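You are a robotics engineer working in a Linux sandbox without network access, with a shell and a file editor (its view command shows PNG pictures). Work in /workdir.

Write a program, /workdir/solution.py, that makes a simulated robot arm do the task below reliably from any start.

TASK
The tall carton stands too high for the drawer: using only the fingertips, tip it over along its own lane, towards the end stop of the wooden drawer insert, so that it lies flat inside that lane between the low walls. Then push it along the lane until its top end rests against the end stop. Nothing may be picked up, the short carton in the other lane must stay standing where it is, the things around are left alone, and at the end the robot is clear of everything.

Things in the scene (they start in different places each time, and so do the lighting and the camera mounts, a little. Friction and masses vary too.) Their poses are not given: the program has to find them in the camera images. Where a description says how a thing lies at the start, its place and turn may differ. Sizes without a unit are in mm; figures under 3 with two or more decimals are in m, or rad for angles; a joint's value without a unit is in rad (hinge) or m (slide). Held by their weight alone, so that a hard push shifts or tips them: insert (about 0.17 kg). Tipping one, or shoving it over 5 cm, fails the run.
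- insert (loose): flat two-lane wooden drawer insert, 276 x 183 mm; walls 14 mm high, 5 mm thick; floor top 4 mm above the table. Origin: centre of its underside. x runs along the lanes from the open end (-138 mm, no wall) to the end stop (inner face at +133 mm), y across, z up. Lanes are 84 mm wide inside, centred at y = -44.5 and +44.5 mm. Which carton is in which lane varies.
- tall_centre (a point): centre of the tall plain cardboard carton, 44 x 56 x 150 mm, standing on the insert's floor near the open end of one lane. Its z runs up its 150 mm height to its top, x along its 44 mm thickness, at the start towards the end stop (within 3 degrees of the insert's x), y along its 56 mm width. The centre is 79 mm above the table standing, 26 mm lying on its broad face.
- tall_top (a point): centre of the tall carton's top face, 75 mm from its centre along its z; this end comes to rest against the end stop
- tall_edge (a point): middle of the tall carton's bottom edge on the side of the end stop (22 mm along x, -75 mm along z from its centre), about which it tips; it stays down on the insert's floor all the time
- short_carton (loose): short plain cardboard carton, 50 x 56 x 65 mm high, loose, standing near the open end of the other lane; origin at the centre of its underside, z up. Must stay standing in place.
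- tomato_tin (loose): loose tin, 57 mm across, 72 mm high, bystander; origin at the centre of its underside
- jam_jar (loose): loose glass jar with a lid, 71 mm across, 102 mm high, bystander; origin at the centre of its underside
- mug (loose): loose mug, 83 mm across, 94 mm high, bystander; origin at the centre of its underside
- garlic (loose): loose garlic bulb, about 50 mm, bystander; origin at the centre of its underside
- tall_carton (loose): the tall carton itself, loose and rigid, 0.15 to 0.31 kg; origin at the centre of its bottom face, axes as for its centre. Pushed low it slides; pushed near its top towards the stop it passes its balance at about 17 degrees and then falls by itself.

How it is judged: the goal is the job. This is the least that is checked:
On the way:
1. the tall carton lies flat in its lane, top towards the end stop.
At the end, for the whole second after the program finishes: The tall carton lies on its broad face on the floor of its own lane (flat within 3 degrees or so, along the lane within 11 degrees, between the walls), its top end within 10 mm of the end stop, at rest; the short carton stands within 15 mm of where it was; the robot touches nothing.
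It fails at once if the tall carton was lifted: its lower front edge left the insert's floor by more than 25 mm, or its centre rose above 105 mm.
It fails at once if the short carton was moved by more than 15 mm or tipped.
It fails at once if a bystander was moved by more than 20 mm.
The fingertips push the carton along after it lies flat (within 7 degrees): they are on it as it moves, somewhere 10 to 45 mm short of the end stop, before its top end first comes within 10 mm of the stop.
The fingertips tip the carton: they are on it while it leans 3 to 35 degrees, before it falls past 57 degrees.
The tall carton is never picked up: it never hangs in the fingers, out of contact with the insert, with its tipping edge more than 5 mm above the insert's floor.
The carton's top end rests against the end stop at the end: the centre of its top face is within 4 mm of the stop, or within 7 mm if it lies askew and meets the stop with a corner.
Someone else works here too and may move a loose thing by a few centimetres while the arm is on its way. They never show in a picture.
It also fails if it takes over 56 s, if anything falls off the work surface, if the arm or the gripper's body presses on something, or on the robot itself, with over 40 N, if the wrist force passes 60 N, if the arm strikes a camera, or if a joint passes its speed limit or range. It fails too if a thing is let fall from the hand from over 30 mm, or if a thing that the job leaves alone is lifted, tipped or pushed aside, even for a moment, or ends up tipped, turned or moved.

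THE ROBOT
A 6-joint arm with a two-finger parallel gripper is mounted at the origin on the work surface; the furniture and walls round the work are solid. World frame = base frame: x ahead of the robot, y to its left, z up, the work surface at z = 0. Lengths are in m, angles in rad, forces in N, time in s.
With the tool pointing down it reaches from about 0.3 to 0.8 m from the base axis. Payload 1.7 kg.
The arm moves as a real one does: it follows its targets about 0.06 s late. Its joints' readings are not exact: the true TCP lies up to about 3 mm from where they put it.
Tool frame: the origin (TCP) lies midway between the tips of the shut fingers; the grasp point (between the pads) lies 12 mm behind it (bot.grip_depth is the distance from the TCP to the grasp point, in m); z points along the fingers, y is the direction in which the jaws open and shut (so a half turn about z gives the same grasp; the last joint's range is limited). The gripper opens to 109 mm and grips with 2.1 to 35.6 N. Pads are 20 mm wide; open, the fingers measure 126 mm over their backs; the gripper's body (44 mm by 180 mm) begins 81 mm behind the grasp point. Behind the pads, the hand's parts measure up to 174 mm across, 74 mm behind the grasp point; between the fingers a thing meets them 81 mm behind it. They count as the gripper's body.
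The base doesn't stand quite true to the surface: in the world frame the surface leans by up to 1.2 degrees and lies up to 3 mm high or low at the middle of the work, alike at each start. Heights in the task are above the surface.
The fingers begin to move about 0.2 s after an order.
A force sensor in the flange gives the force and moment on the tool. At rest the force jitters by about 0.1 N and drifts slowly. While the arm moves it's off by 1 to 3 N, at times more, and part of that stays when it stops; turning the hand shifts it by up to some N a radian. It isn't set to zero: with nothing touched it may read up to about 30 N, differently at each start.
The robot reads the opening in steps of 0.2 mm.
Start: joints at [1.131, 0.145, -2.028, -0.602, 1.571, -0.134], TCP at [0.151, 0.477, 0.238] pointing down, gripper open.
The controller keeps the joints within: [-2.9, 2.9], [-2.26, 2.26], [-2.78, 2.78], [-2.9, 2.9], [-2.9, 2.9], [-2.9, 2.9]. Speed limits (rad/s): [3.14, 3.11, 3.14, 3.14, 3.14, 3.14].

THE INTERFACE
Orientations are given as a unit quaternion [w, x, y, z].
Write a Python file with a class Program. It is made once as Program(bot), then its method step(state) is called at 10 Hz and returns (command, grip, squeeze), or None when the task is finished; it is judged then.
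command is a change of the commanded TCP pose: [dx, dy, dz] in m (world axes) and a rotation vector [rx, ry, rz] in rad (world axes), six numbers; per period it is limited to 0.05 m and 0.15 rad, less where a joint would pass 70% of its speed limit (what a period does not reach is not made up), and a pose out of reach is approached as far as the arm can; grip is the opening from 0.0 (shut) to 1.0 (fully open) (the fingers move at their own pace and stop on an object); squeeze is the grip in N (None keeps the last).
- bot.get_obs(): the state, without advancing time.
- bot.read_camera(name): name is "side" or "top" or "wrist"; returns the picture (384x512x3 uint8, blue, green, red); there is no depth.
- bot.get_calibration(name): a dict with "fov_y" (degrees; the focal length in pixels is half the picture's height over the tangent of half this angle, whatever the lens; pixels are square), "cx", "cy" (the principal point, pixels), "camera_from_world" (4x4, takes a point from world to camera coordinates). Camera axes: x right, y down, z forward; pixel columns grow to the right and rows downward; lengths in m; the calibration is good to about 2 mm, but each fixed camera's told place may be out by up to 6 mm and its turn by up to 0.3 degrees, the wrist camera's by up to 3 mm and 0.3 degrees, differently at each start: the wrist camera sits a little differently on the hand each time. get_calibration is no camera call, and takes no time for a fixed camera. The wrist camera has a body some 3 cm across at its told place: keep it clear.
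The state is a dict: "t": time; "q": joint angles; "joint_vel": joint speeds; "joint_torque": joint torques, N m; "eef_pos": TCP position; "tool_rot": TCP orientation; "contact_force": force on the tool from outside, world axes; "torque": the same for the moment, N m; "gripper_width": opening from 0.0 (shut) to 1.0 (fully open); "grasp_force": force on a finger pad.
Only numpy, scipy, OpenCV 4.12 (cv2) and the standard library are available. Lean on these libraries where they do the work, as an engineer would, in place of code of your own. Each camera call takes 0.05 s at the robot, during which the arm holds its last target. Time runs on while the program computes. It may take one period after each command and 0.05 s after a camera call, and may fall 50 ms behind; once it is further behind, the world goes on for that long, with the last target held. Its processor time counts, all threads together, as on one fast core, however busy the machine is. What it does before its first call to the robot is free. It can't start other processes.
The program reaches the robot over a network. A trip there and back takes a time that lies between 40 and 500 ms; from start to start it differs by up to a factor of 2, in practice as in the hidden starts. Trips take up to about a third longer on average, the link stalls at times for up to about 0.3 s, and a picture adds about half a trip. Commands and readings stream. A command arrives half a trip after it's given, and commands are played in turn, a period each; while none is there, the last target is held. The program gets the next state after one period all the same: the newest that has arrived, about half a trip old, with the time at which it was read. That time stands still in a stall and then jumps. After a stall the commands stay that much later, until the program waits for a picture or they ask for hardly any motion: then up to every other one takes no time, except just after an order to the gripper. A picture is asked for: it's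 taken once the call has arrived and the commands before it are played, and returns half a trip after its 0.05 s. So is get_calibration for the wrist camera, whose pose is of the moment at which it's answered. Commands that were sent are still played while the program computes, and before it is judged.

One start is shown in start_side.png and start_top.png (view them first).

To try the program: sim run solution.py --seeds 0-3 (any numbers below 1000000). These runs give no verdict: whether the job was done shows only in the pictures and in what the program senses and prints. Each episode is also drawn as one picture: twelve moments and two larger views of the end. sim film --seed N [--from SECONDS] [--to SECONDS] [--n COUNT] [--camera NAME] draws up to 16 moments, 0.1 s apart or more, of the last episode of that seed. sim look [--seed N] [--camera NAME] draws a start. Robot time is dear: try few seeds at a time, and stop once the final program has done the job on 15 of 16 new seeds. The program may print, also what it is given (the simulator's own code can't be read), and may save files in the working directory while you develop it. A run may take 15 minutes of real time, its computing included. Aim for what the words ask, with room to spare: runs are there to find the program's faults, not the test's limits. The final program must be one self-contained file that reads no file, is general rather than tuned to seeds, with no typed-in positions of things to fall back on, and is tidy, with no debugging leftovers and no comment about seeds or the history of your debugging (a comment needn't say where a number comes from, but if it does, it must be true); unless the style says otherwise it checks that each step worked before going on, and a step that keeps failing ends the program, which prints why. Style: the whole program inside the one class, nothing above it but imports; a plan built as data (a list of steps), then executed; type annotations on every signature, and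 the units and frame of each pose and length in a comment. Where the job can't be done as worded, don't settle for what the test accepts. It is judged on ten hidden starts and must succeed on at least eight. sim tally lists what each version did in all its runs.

View /workdir/start_side.png

View /workdir/start_top.png

```bash
cd /workdir; ls -la; sim --help; sim run --help; sim look --help; sim film --help; nproc; python3 -V
```

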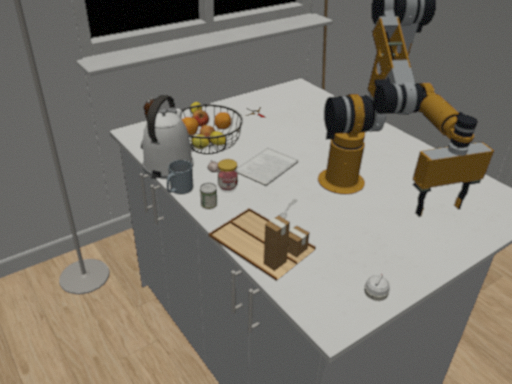

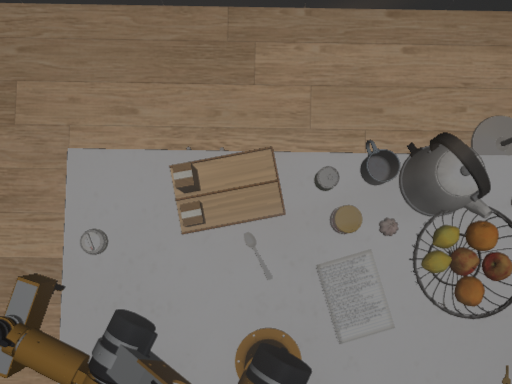

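```text
total 492
drwxr-xr-x  3 agent agent   4096 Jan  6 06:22 .
drwxr-xr-x 23 root  root    4096 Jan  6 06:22 ..
drwxr-xr-x  2 agent agent   4096 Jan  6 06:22 pics
-rw-r--r--  1 agent agent 285544 Jan  1  1970 start_side.png
-rw-r--r--  1 agent agent 203329 Jan  1  1970 start_top.png
usage: sim [-h] {run,look,film,tally} ...

positional arguments:
  {run,look,film,tally}

options:
  -h, --help            show this help message and exit
usage: sim run [-h] [--seeds SEEDS] [--film] program

positional arguments:
  program

options:
  -h, --help     show this help message and exit
  --seeds SEEDS
  --film
usage: sim look [-h] [--seed SEED] [--camera CAMERA]

options:
  -h, --help       show this help message and exit
  --seed SEED
  --camera CAMERA
usage: sim film [-h] [--seed SEED] [--from START] [--to STOP] [--n N]
                [--camera CAMERA]

options:
  -h, --help       show this help message and exit
  --seed SEED
  --from START
  --to STOP
  --n N
  --camera CAMERA
4
Python 3.13.15
```

```bash
cd /workdir; for s in 0 1 2 3 4 5; do for c in top side wrist; do sim look --seed $s --camera $c; done; done; ls pics; python3 -c "import cv2,scipy,numpy;print(cv2.__version__,scipy.__version__,numpy.__version__)"; python3 -c "import matplotlib"
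```

```text
picture: /workdir/pics/look_1.png
picture: /workdir/pics/look_2.png
picture: /workdir/pics/look_3.png
picture: /workdir/pics/look_4.png
picture: /workdir/pics/look_5.png
picture: /workdir/pics/look_6.png
picture: /workdir/pics/look_7.png
picture: /workdir/pics/look_8.png
picture: /workdir/pics/look_9.png
picture: /workdir/pics/look_10.png
picture: /workdir/pics/look_11.png
picture: /workdir/pics/look_12.png
picture: /workdir/pics/look_13.png
picture: /workdir/pics/look_14.png
picture: /workdir/pics/look_15.png
picture: /workdir/pics/look_16.png
picture: /workdir/pics/look_17.png
picture: /workdir/pics/look_18.png
look_1.png
look_10.png
look_11.png
look_12.png
look_13.png
look_14.png
look_15.png
look_16.png
look_17.png
look_18.png
look_2.png
look_3.png
look_4.png
look_5.png
look_6.png
look_7.png
look_8.png
look_9.png
4.12.0 1.16.1 2.3.5
Traceback (most recent call last):
  File "<string>", line 1, in <module>
    import matplotlib
ModuleNotFoundError: No module named 'matplotlib'
```

```bash
cd /workdir; python3 -c "
import cv2,numpy as np
I=[cv2.imread(f'pics/look_{i}.png') for i in range(1,19)]
print(I[0].shape)
cv2.imwrite('m1.png',np.vstack([np.hstack(I[3*k:3*k+3]) for k in range(3)]))
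cv2.imwrite('m2.png',np.vstack([np.hstack(I[3*k:3*k+3]) for k in range(3,6)]))
"
```

View /workdir/m1.png

View /workdir/m2.png

```text
(384, 512, 3)
```

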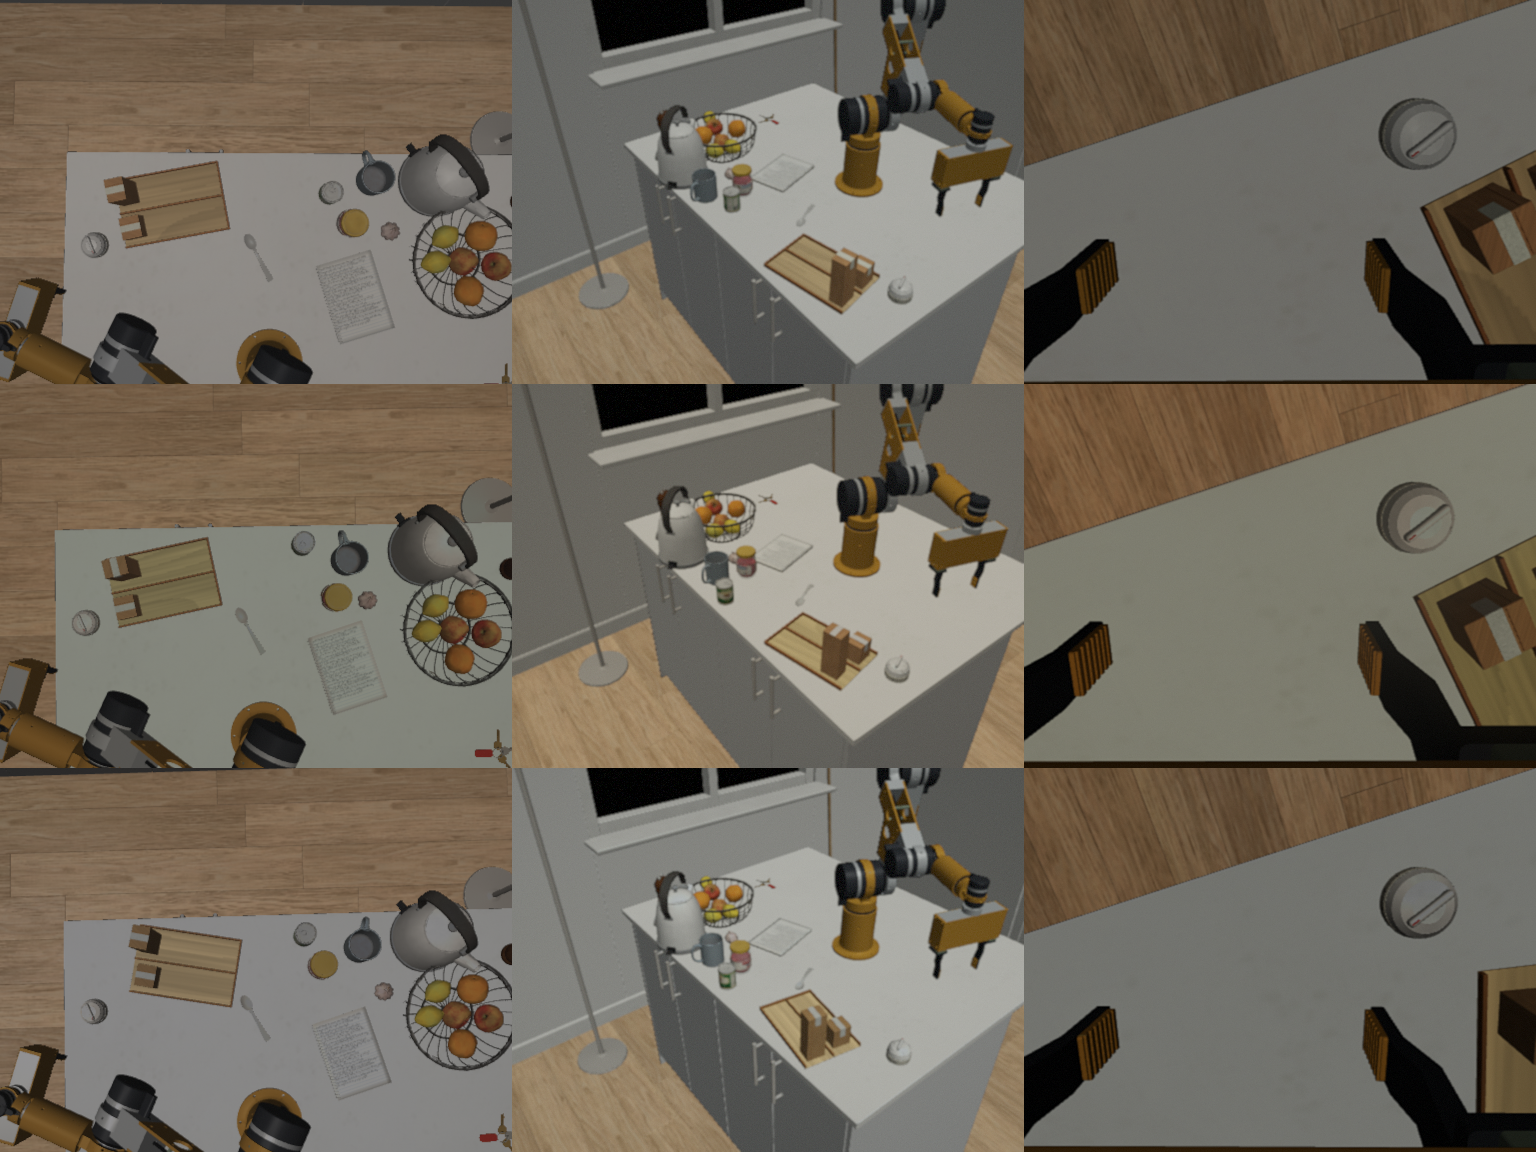

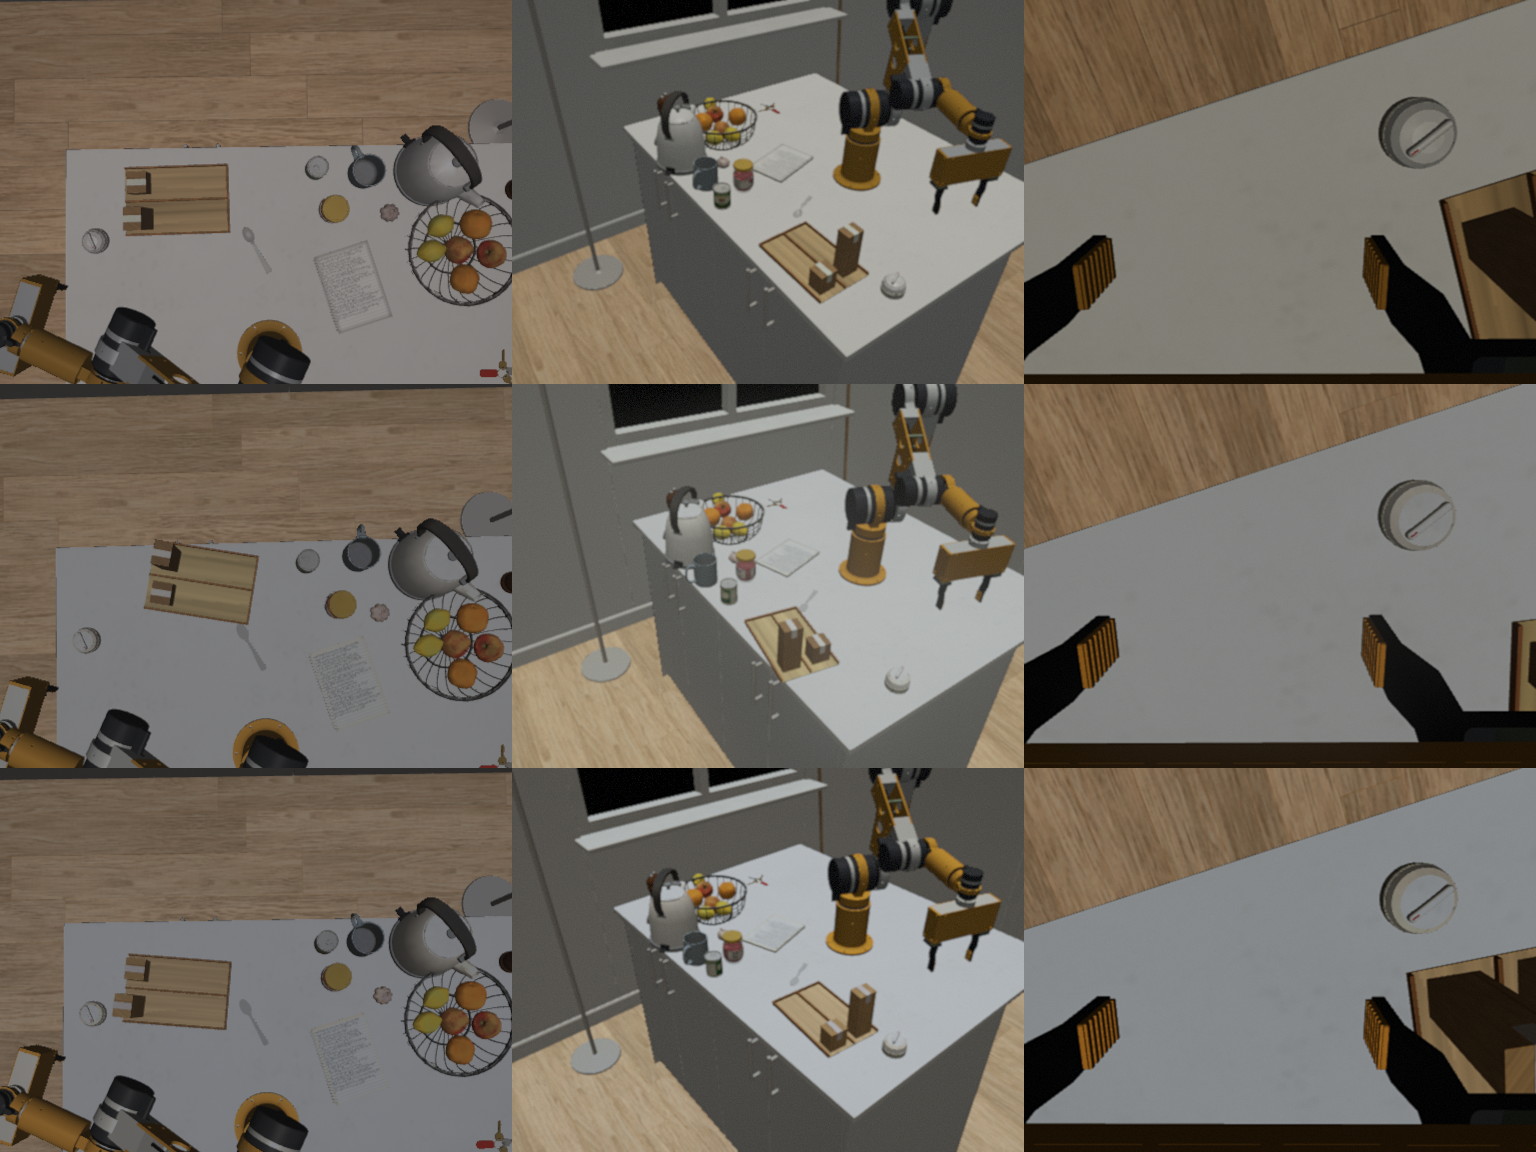

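```bash
cd /workdir; mkdir -p data; cat > probe0.py <<'E'
import numpy as np, pickle, time
class Program:
    def __init__(s,bot):
        s.bot=bot; s.n=0
        np.set_printoptions(precision=4,suppress=True)
        s.d={}
        print(bot.get_obs(), bot.grip_depth)
        for c in ('top','side','wrist'):
            s.d[c]=(bot.read_camera(c),bot.get_calibration(c)); print(c,s.d[c][1], bot.get_obs()['t'])
        s.d['obs']=bot.get_obs()
    def step(s,st):
        s.n+=1
        print(round(st['t'],3),round(st['gripper_width'],3))
        if s.n<16: return np.zeros(6),0.0,5
        s.d['shut']=(s.bot.read_camera('wrist'),s.bot.get_calibration('wrist'))
        s.d['shutside']=s.bot.read_camera('side')
        pickle.dump(s.d,open('data/p0.pkl','wb'))
E
sim run probe0.py --seeds 0; ls data
```

```text
seed 0: ran (4.08 s)
  peaks (forces smoothed over 0.04 s; joint_speed as a share of its limit): {'wrist_N': 0.09, 'joint_speed': 0.0}
  printed:
    {'t': 0.0, 'q': array([ 1.131 ,  0.1456, -2.0291, -0.6019,  1.5708, -0.134 ]), 'joint_vel': array([ 0.0011, -0.0007, -0.0018, -0.0014, -0.0018,  0.0002]), 'joint_torque': array([ -0.0451, -17.4176,  17.0699,  -3.1667,  -0.0079,   0.0027]), 'eef_pos': array([0.1503, 0.4764, 0.2377]), 'tool_rot': array([ 0.0005,  0.8065,  0.5912, -0.0009]), 'contact_force': array([  7.0627,  13.3609, -22.3658]), 'torque': array([ 0.3412, -0.4223, -0.1435]), 'grasp_force': 0.0, 'gripper_width': 1.0001930501930503} 0.0115
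    top {'fov_y': 39.05561683016399, 'cx': 259.24806868031857, 'cy': 200.75258219083074, 'camera_from_world': array([[ 0.0027, -0.9999, -0.0106,  0.0273],
           [-0.9984, -0.0021, -0.0558,  0.4206],
           [ 0.0557,  0.0108, -0.9984,  1.403 ],
           [ 0.    ,  0.    ,  0.    ,  1.    ]])} 0.1417
    side {'fov_y': 41.9375114517444, 'cx': 255.7187682830229, 'cy': 194.36567949614692, 'camera_from_world': array([[-0.8034,  0.5954, -0.0018,  0.3194],
           [ 0.3455,  0.4638, -0.8158, -0.0422],
           [-0.4849, -0.6561, -0.5783,  1.7941],
           [ 0.    ,  0.    ,  0.    ,  1.    ]])} 0.3833
    wrist {'fov_y': 51.56151982324989, 'cx': 255.821507377538, 'cy': 190.38018044423376, 'camera_from_world': array([[ 0.9534, -0.3016, -0.0008, -0.0177],
           [-0.2911, -0.921 ,  0.259 ,  0.4498],
           [-0.0788, -0.2467, -0.9659,  0.5347],
           [ 0.    ,  0.    ,  0.    ,  1.    ]])} 0.675
    0.675 1.0
    0.767 1.0
    0.875 1.0
    0.967 1.0
    1.075 0.968
    1.167 0.856
    1.275 0.701
    1.358 0.582
    1.458 0.437
    1.575 0.27
    1.683 0.113
    1.775 0.019
    1.875 0.004
    1.975 0.004
    2.083 0.004
    2.183 0.004
seed 0 drawn, picture: /workdir/pics/film_1_0.png
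1 run
p0.pkl
```

```bash
cd /workdir; cat > a.py <<'E'
import pickle,numpy as np,cv2
from scipy.spatial.transform import Rotation as R
np.set_printoptions(precision=4,suppress=True)
d=pickle.load(open('data/p0.pkl','rb'))
o=d['obs'];T=np.eye(4);T[:3,:3]=R.from_quat(o['tool_rot'],scalar_first=True).as_matrix();T[:3,3]=o['eef_pos']
print(T);print(np.linalg.inv(T)@np.linalg.inv(d['wrist'][1]['camera_from_world']))
for c in('top','side'):print(np.linalg.inv(d[c][1]['camera_from_world'])[:3,3])
a=cv2.resize(d['top'][0][140:270,70:260],None,fx=4,fy=4,interpolation=cv2.INTER_CUBIC)
b=cv2.resize(d['side'][0][210:340,230:420],None,fx=4,fy=4,interpolation=cv2.INTER_CUBIC)
c=cv2.resize(d['shut'][0],(760,570));e=cv2.resize(d['shutside'][100:230,380:512],(760,570),interpolation=cv2.INTER_CUBIC)
cv2.imwrite('m.png',np.vstack([np.hstack([a,b]),np.hstack([c,e])]))
E
python3 a.py
```

View /workdir/m.png

```text
[[ 0.301   0.9536 -0.0005  0.1505]
 [ 0.9536 -0.301  -0.0009  0.4767]
 [-0.001  -0.0002 -1.      0.2381]
 [ 0.      0.      0.      1.    ]]
[[-0.0006 -0.9661 -0.258   0.0729]
 [ 1.     -0.0004 -0.0007  0.0183]
 [ 0.0006 -0.258   0.9661 -0.162 ]
 [ 0.      0.      0.      1.    ]]
[0.3417 0.0131 1.4244]
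[1.1411 1.0065 1.0037]
```

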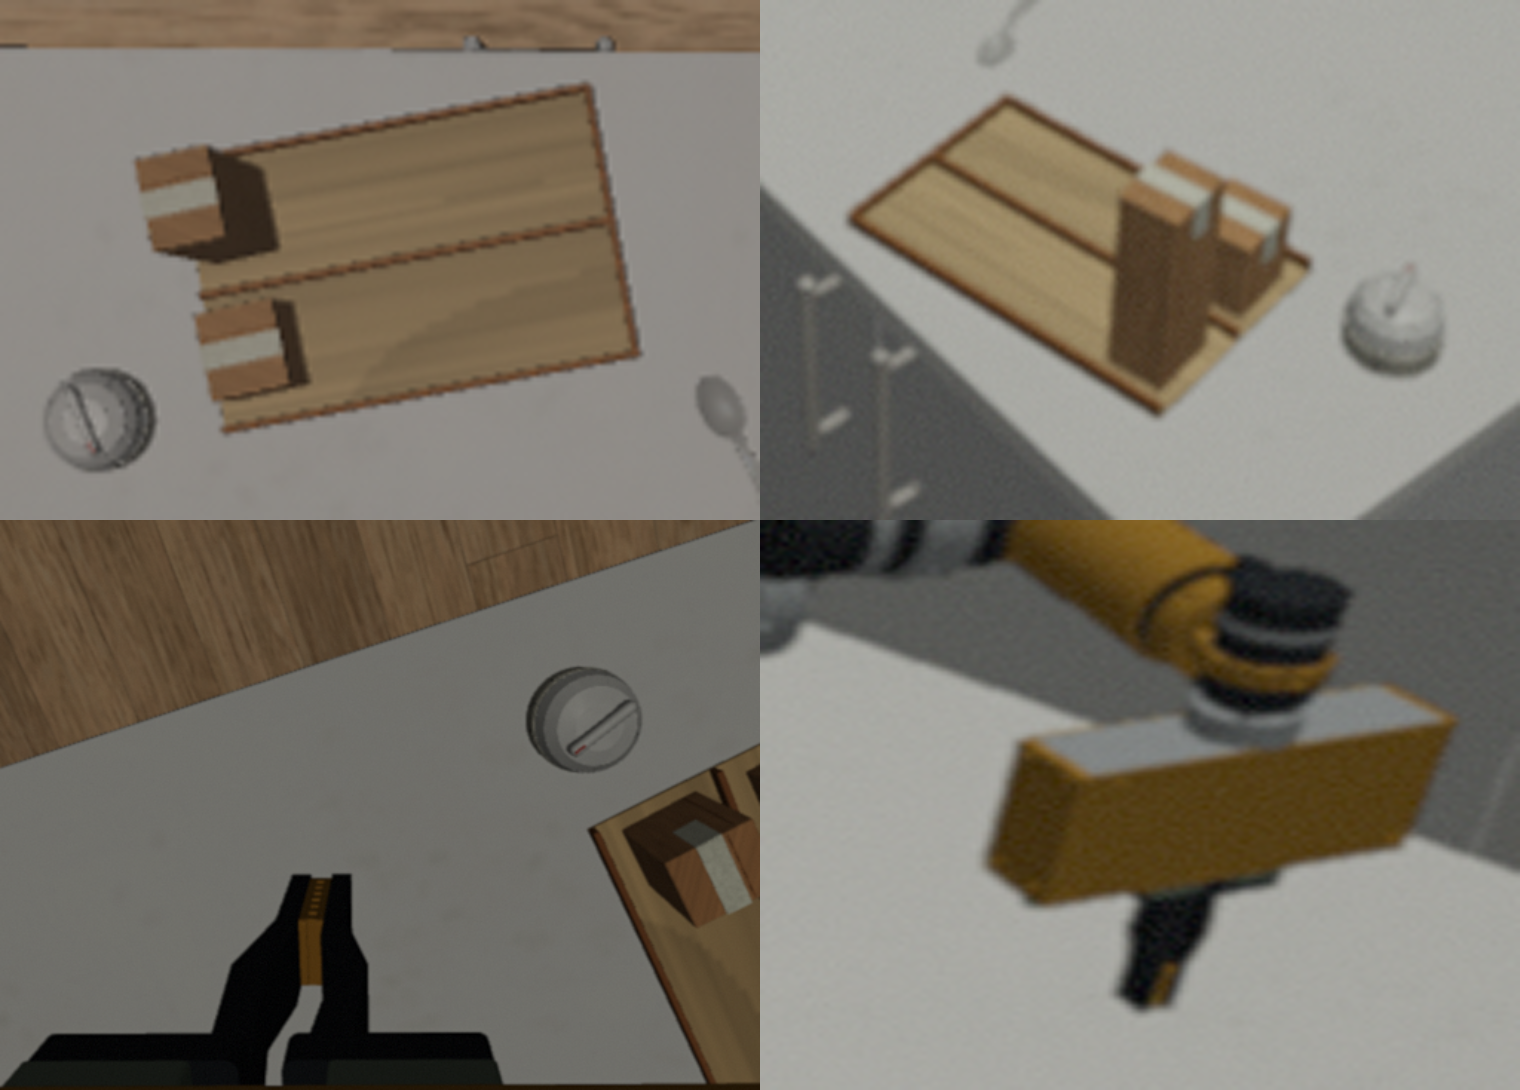

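```bash
cd /workdir; cat > probe1.py <<'E'
import numpy as np, pickle, time
from scipy.spatial.transform import Rotation as R
class Program:
    def __init__(s,bot):
        s.bot=bot; np.set_printoptions(precision=4,suppress=True)
        s.d=[]; s.g=s.run(); s.st=bot.get_obs(); s.grip=1.0
        s.p=s.st['eef_pos'].copy(); s.r=R.from_quat(s.st['tool_rot'],scalar_first=True)
    def snap(s,tag,cams):
        for c in cams:
            im=s.bot.read_camera(c); o=s.bot.get_obs(); k=s.bot.get_calibration(c)
            s.d.append((tag,c,im,k,o))
        print(tag,o['t'],o['eef_pos'],s.p,o['q'],o['contact_force'])
    def move(s,p,yaw,T):
        r=R.from_euler('z',yaw)*R.from_euler('x',np.pi)
        dp=np.array(p)-s.p; dr=(r*s.r.inv()).as_rotvec(); n=int(T*10)
        w=np.diff(0.5-0.5*np.cos(np.linspace(0,np.pi,n+1)))
        for a in w: yield np.r_[dp*a,dr*a]
        s.p=np.array(p); s.r=r
        for i in range(3): yield np.zeros(6)
    def run(s):
        s.snap('start',('top','side','wrist'))
        yield from s.move([0.42,0.21,0.27],-np.pi/2,3.5)
        s.snap('over',('wrist','top','side'))
        s.grip=0.2
        yield from s.move([0.42,0.33,0.19],-np.pi/2,1.5)
        s.snap('near',('wrist','top','side'))
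        pickle.dump(s.d,open('data/p1_%d.pkl'%int(time.time()*1000%1e9+abs(s.st['contact_force'][0])*1e4),'wb'))
    def step(s,st):
        s.st=st
        c=next(s.g,None)
        return None if c is None else (c,s.grip,5)
E
sim run probe1.py --seeds 1-5; ls data
```

```text
seed 1: ran (8.68 s)
  peaks (forces smoothed over 0.04 s; joint_speed as a share of its limit): {'wrist_N': 0.56, 'joint_speed': 0.28}
  printed:
    start 0.4667 [0.1505 0.4767 0.2381] [0.1503 0.4764 0.2377] [ 1.131   0.1456 -2.0282 -0.6019  1.5708 -0.134 ] [  2.1248 -12.2163  -5.672 ]
    over 4.9667 [0.4202 0.2103 0.2708] [0.42 0.21 0.27] [ 0.3223  0.0127 -2.0448 -0.4858  1.569   1.8933] [-4.3271 -6.8299 -6.1121]
    near 7.35 [0.4201 0.3304 0.1905] [0.42 0.33 0.19] [ 0.5419  0.3206 -1.9981 -0.7461  1.569   2.1126] [-3.3132 -7.3207 -5.5784]
seed 2: ran (9.0 s)
  peaks (forces smoothed over 0.04 s; joint_speed as a share of its limit): {'wrist_N': 0.45, 'joint_speed': 0.28}
  printed:
    start 0.5667 [0.1505 0.4767 0.2381] [0.1503 0.4764 0.2377] [ 1.131   0.1456 -2.0282 -0.6019  1.5708 -0.134 ] [ -0.4738  -5.0815 -19.4078]
    over 5.2083 [0.4202 0.2104 0.2708] [0.42 0.21 0.27] [ 0.3223  0.0127 -2.0448 -0.4858  1.569   1.8933] [ -2.7407  -3.8752 -18.5013]
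    near 7.6583 [0.4201 0.3304 0.1905] [0.42 0.33 0.19] [ 0.5419  0.3206 -1.9981 -0.7461  1.569   2.1126] [ -3.2136  -4.1748 -18.9083]
seed 3: ran (8.99 s)
  peaks (forces smoothed over 0.04 s; joint_speed as a share of its limit): {'wrist_N': 0.68, 'joint_speed': 0.28}
  printed:
    start 0.5417 [0.1505 0.4767 0.2381] [0.1503 0.4764 0.2377] [ 1.131   0.1456 -2.0281 -0.6019  1.5708 -0.134 ] [ 6.5761 -0.1569  0.6034]
    over 5.1167 [0.4202 0.2103 0.2708] [0.42 0.21 0.27] [ 0.3223  0.0127 -2.0448 -0.4858  1.569   1.8933] [ 4.0656 -1.7149  0.6454]
    near 7.65 [0.4201 0.3304 0.1906] [0.42 0.33 0.19] [ 0.5419  0.3206 -1.998  -0.7461  1.569   2.1126] [ 4.5663 -2.687   0.4205]
seed 4: ran (9.11 s)
  peaks (forces smoothed over 0.04 s; joint_speed as a share of its limit): {'wrist_N': 0.45, 'joint_speed': 0.28}
  printed:
    start 0.55 [0.1505 0.4767 0.2381] [0.1503 0.4764 0.2377] [ 1.131   0.1456 -2.0282 -0.6019  1.5708 -0.134 ] [-15.5445  -1.352   -4.9527]
    over 5.2333 [0.4203 0.2105 0.2711] [0.42 0.21 0.27] [ 0.3224  0.0125 -2.0444 -0.4858  1.5691  1.8933] [-11.5453   3.03    -5.1826]
    near 7.7667 [0.4201 0.3304 0.1905] [0.42 0.33 0.19] [ 0.5419  0.3206 -1.9981 -0.7461  1.5692  2.1126] [-11.1645   2.0945  -4.7152]
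seed 5: ran (9.09 s)
  peaks (forces smoothed over 0.04 s; joint_speed as a share of its limit): {'wrist_N': 1.13, 'joint_speed': 0.28}
  printed:
    start 0.675 [0.1505 0.4767 0.2381] [0.1503 0.4764 0.2377] [ 1.131   0.1456 -2.0281 -0.6019  1.5708 -0.134 ] [  3.051  -15.7104  -3.1273]
    over 5.275 [0.4202 0.2103 0.2708] [0.42 0.21 0.27] [ 0.3223  0.0127 -2.0448 -0.4859  1.569   1.8933] [  5.0978 -19.8738  -2.3368]
    near 7.7333 [0.4201 0.3304 0.1905] [0.42 0.33 0.19] [ 0.5419  0.3206 -1.9981 -0.7462  1.569   2.1126] [  5.1031 -20.0088  -3.4246]
seed 1 drawn, picture: /workdir/pics/film_6_1.png
seed 2 drawn, picture: /workdir/pics/film_6_2.png
seed 3 drawn, picture: /workdir/pics/film_6_3.png
seed 4 drawn, picture: /workdir/pics/film_6_4.png
seed 5 drawn, picture: /workdir/pics/film_6_5.png
5 run
p0.pkl
p1_216858549.pkl
p1_216858640.pkl
p1_216874413.pkl
p1_216888255.pkl
p1_216940469.pkl
```

```bash
cd /workdir; cat > a.py <<'E'
import pickle,numpy as np,cv2,glob
from scipy.spatial.transform import Rotation as R
np.set_printoptions(precision=4,suppress=True)
rows=[]
for f in sorted(glob.glob('data/p1_*')):
    d=pickle.load(open(f,'rb'))
    for tag,c,im,k,o in d:
        if c=='wrist':
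            T=np.eye(4);T[:3,:3]=R.from_quat(o['tool_rot'],scalar_first=True).as_matrix();T[:3,3]=o['eef_pos']
            X=np.linalg.inv(T)@np.linalg.inv(k['camera_from_world']);print(tag,X[:3,3],R.from_matrix(X[:3,:3]).as_rotvec(),k['fov_y'],k['cx'],k['cy'])
    rows.append(np.hstack([d[i][2] for i in (0,3,6,7)]))
cv2.imwrite('m.png',np.vstack(rows))
E
python3 a.py
```

View /workdir/m.png

```text
start [ 0.0729  0.0183 -0.162 ] [-0.2043 -0.2054  1.5616] 51.56151982324989 255.821507377538 190.38018044423376
over [ 0.0729  0.0183 -0.162 ] [-0.2043 -0.2053  1.5616] 51.56151982324989 255.821507377538 190.38018044423376
near [ 0.0729  0.0183 -0.162 ] [-0.2043 -0.2054  1.5616] 51.56151982324989 255.821507377538 190.38018044423376
start [ 0.0729  0.0183 -0.162 ] [-0.2043 -0.2054  1.5616] 51.56151982324989 255.821507377538 190.38018044423376
over [ 0.0729  0.0183 -0.1619] [-0.2044 -0.2053  1.5616] 51.56151982324989 255.821507377538 190.38018044423376
near [ 0.0729  0.0183 -0.162 ] [-0.2043 -0.2054  1.5616] 51.56151982324989 255.821507377538 190.38018044423376
start [ 0.0729  0.0183 -0.162 ] [-0.2043 -0.2054  1.5616] 51.56151982324989 255.821507377538 190.38018044423376
over [ 0.0729  0.0183 -0.1619] [-0.2043 -0.2052  1.5616] 51.56151982324989 255.821507377538 190.38018044423376
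near [ 0.0729  0.0183 -0.162 ] [-0.2043 -0.2054  1.5616] 51.56151982324989 255.821507377538 190.38018044423376
start [ 0.0729  0.0183 -0.162 ] [-0.2043 -0.2054  1.5616] 51.56151982324989 255.821507377538 190.38018044423376
over [ 0.0729  0.0183 -0.1619] [-0.2043 -0.2052  1.5616] 51.56151982324989 255.821507377538 190.38018044423376
near [ 0.0729  0.0183 -0.162 ] [-0.2043 -0.2054  1.5616] 51.56151982324989 255.821507377538 190.38018044423376
start [ 0.0729  0.0183 -0.162 ] [-0.2043 -0.2054  1.5616] 51.56151982324989 255.821507377538 190.38018044423376
over [ 0.0729  0.0183 -0.162 ] [-0.2043 -0.2053  1.5616] 51.56151982324989 255.821507377538 190.38018044423376
near [ 0.0729  0.0183 -0.162 ] [-0.2043 -0.2054  1.5616] 51.56151982324989 255.821507377538 190.38018044423376
```

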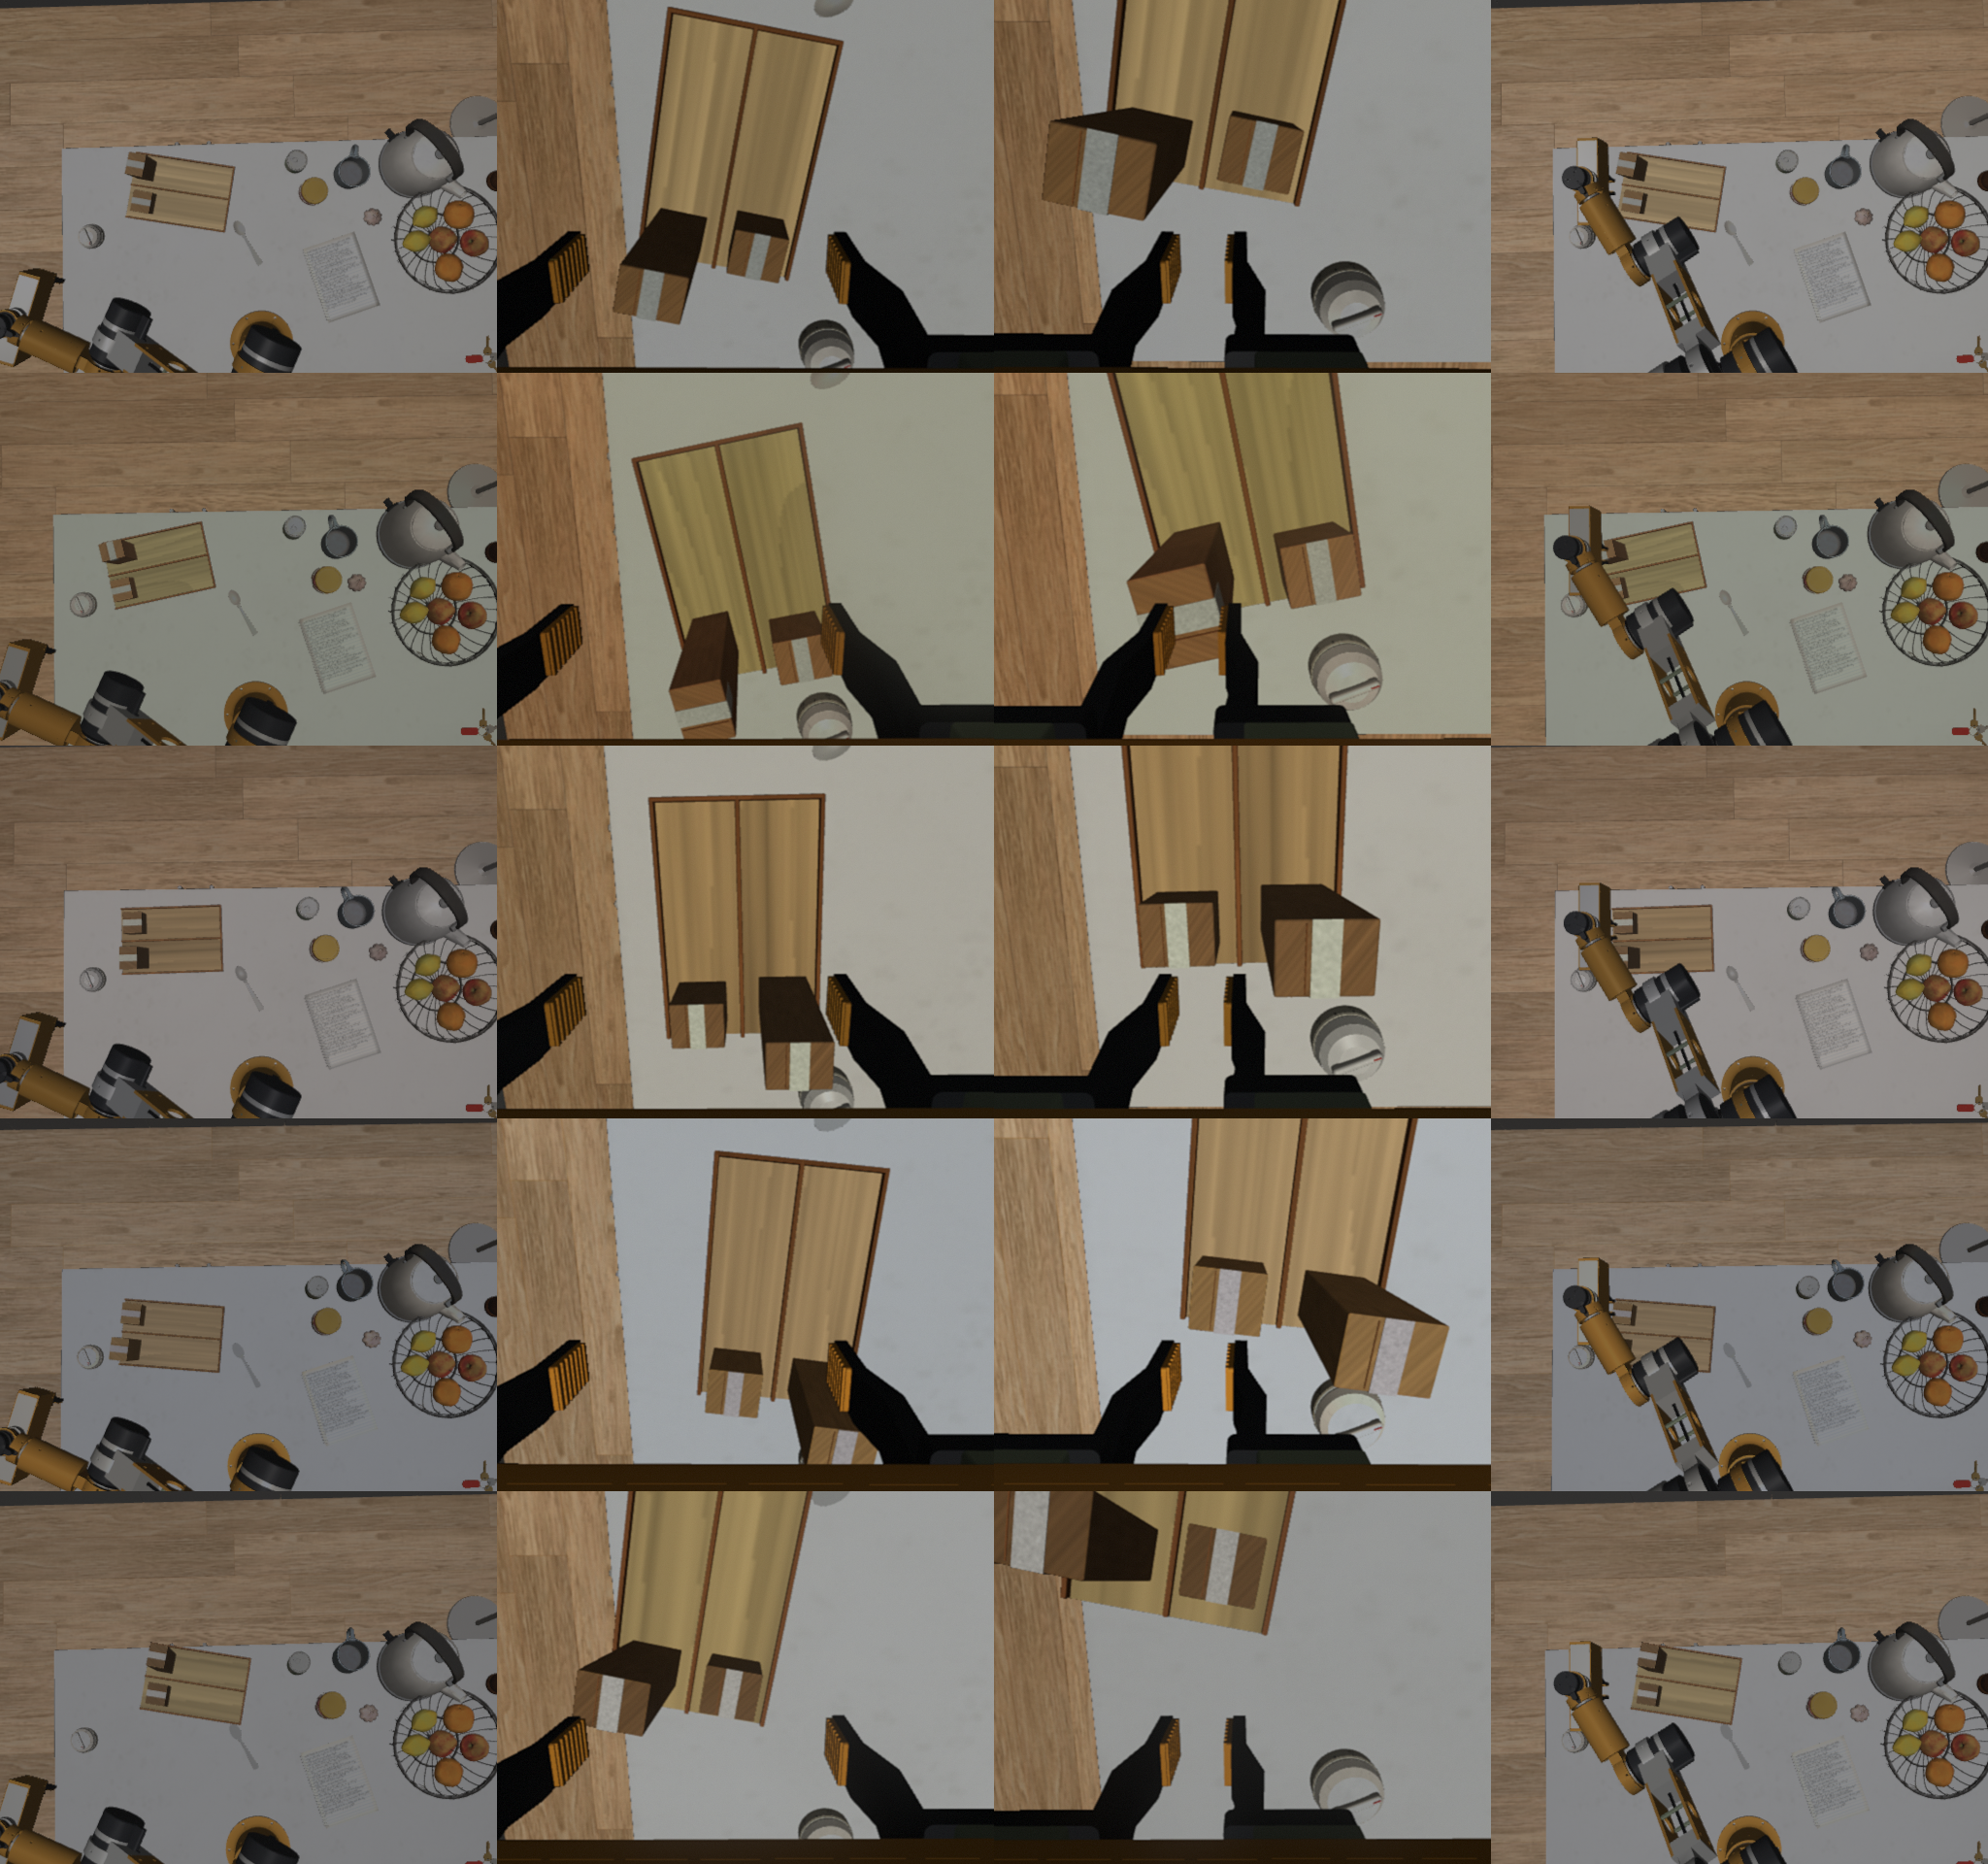

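```bash
cd /workdir; cat > a.py <<'E'
import pickle,numpy as np,cv2,glob
fs=sorted(glob.glob('data/p1_*'))
d=pickle.load(open(fs[4],'rb'));e=pickle.load(open(fs[0],'rb'));g=pickle.load(open(fs[1],'rb'))
z=lambda a:cv2.resize(cv2.convertScaleAbs(a,alpha=1.4),(800,600),interpolation=cv2.INTER_NEAREST)
cv2.imwrite('m.png',np.vstack([np.hstack([z(d[6][2][20:170,50:250]),z(e[3][2][0:150,160:360])]),np.hstack([z(g[3][2][40:190,130:330]),z(d[4][2][130:280,80:280])])]))
print(e[3][2][80,160:345:1,:2].mean(1).astype(int))
E
python3 a.py
```

View /workdir/m.png

```text
[144 142 143 143 145 139  99  50  35  36  31  16  27  72  90  90  91  91
  92  94  95  95  98 101 101 104 104 106 107 105  99  94  92  92  90  92
  94  96  99  98  99  99  98  99  99 101 101 102 103 101 100 100 103 104
 108 106 108 109 110 109 111 109 107 102  98  93  93  91  90  90  89  89
  91  92  93  96 101  99 101 104 101 100 101  98  97  97  95  97  96  97
  96  97  98  95  77  52  35  37  33  48  79  92  98  97  99  99  97  97
  98  99  97  96  95  93  91  91  88  89  89  90  92  92  90  89  89  90
  89  88  88  88  89  89  89  92  91  90  90  91  91  90  90  90  92  95
  94  93  92  92  89  89  88  89  87  88  87  87  86  85  87  88  91  92
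  95  95  96  96  97  98 102 104 109 110 108 107 107 106 104 103 104 107
 109  93  53  18  25]
```

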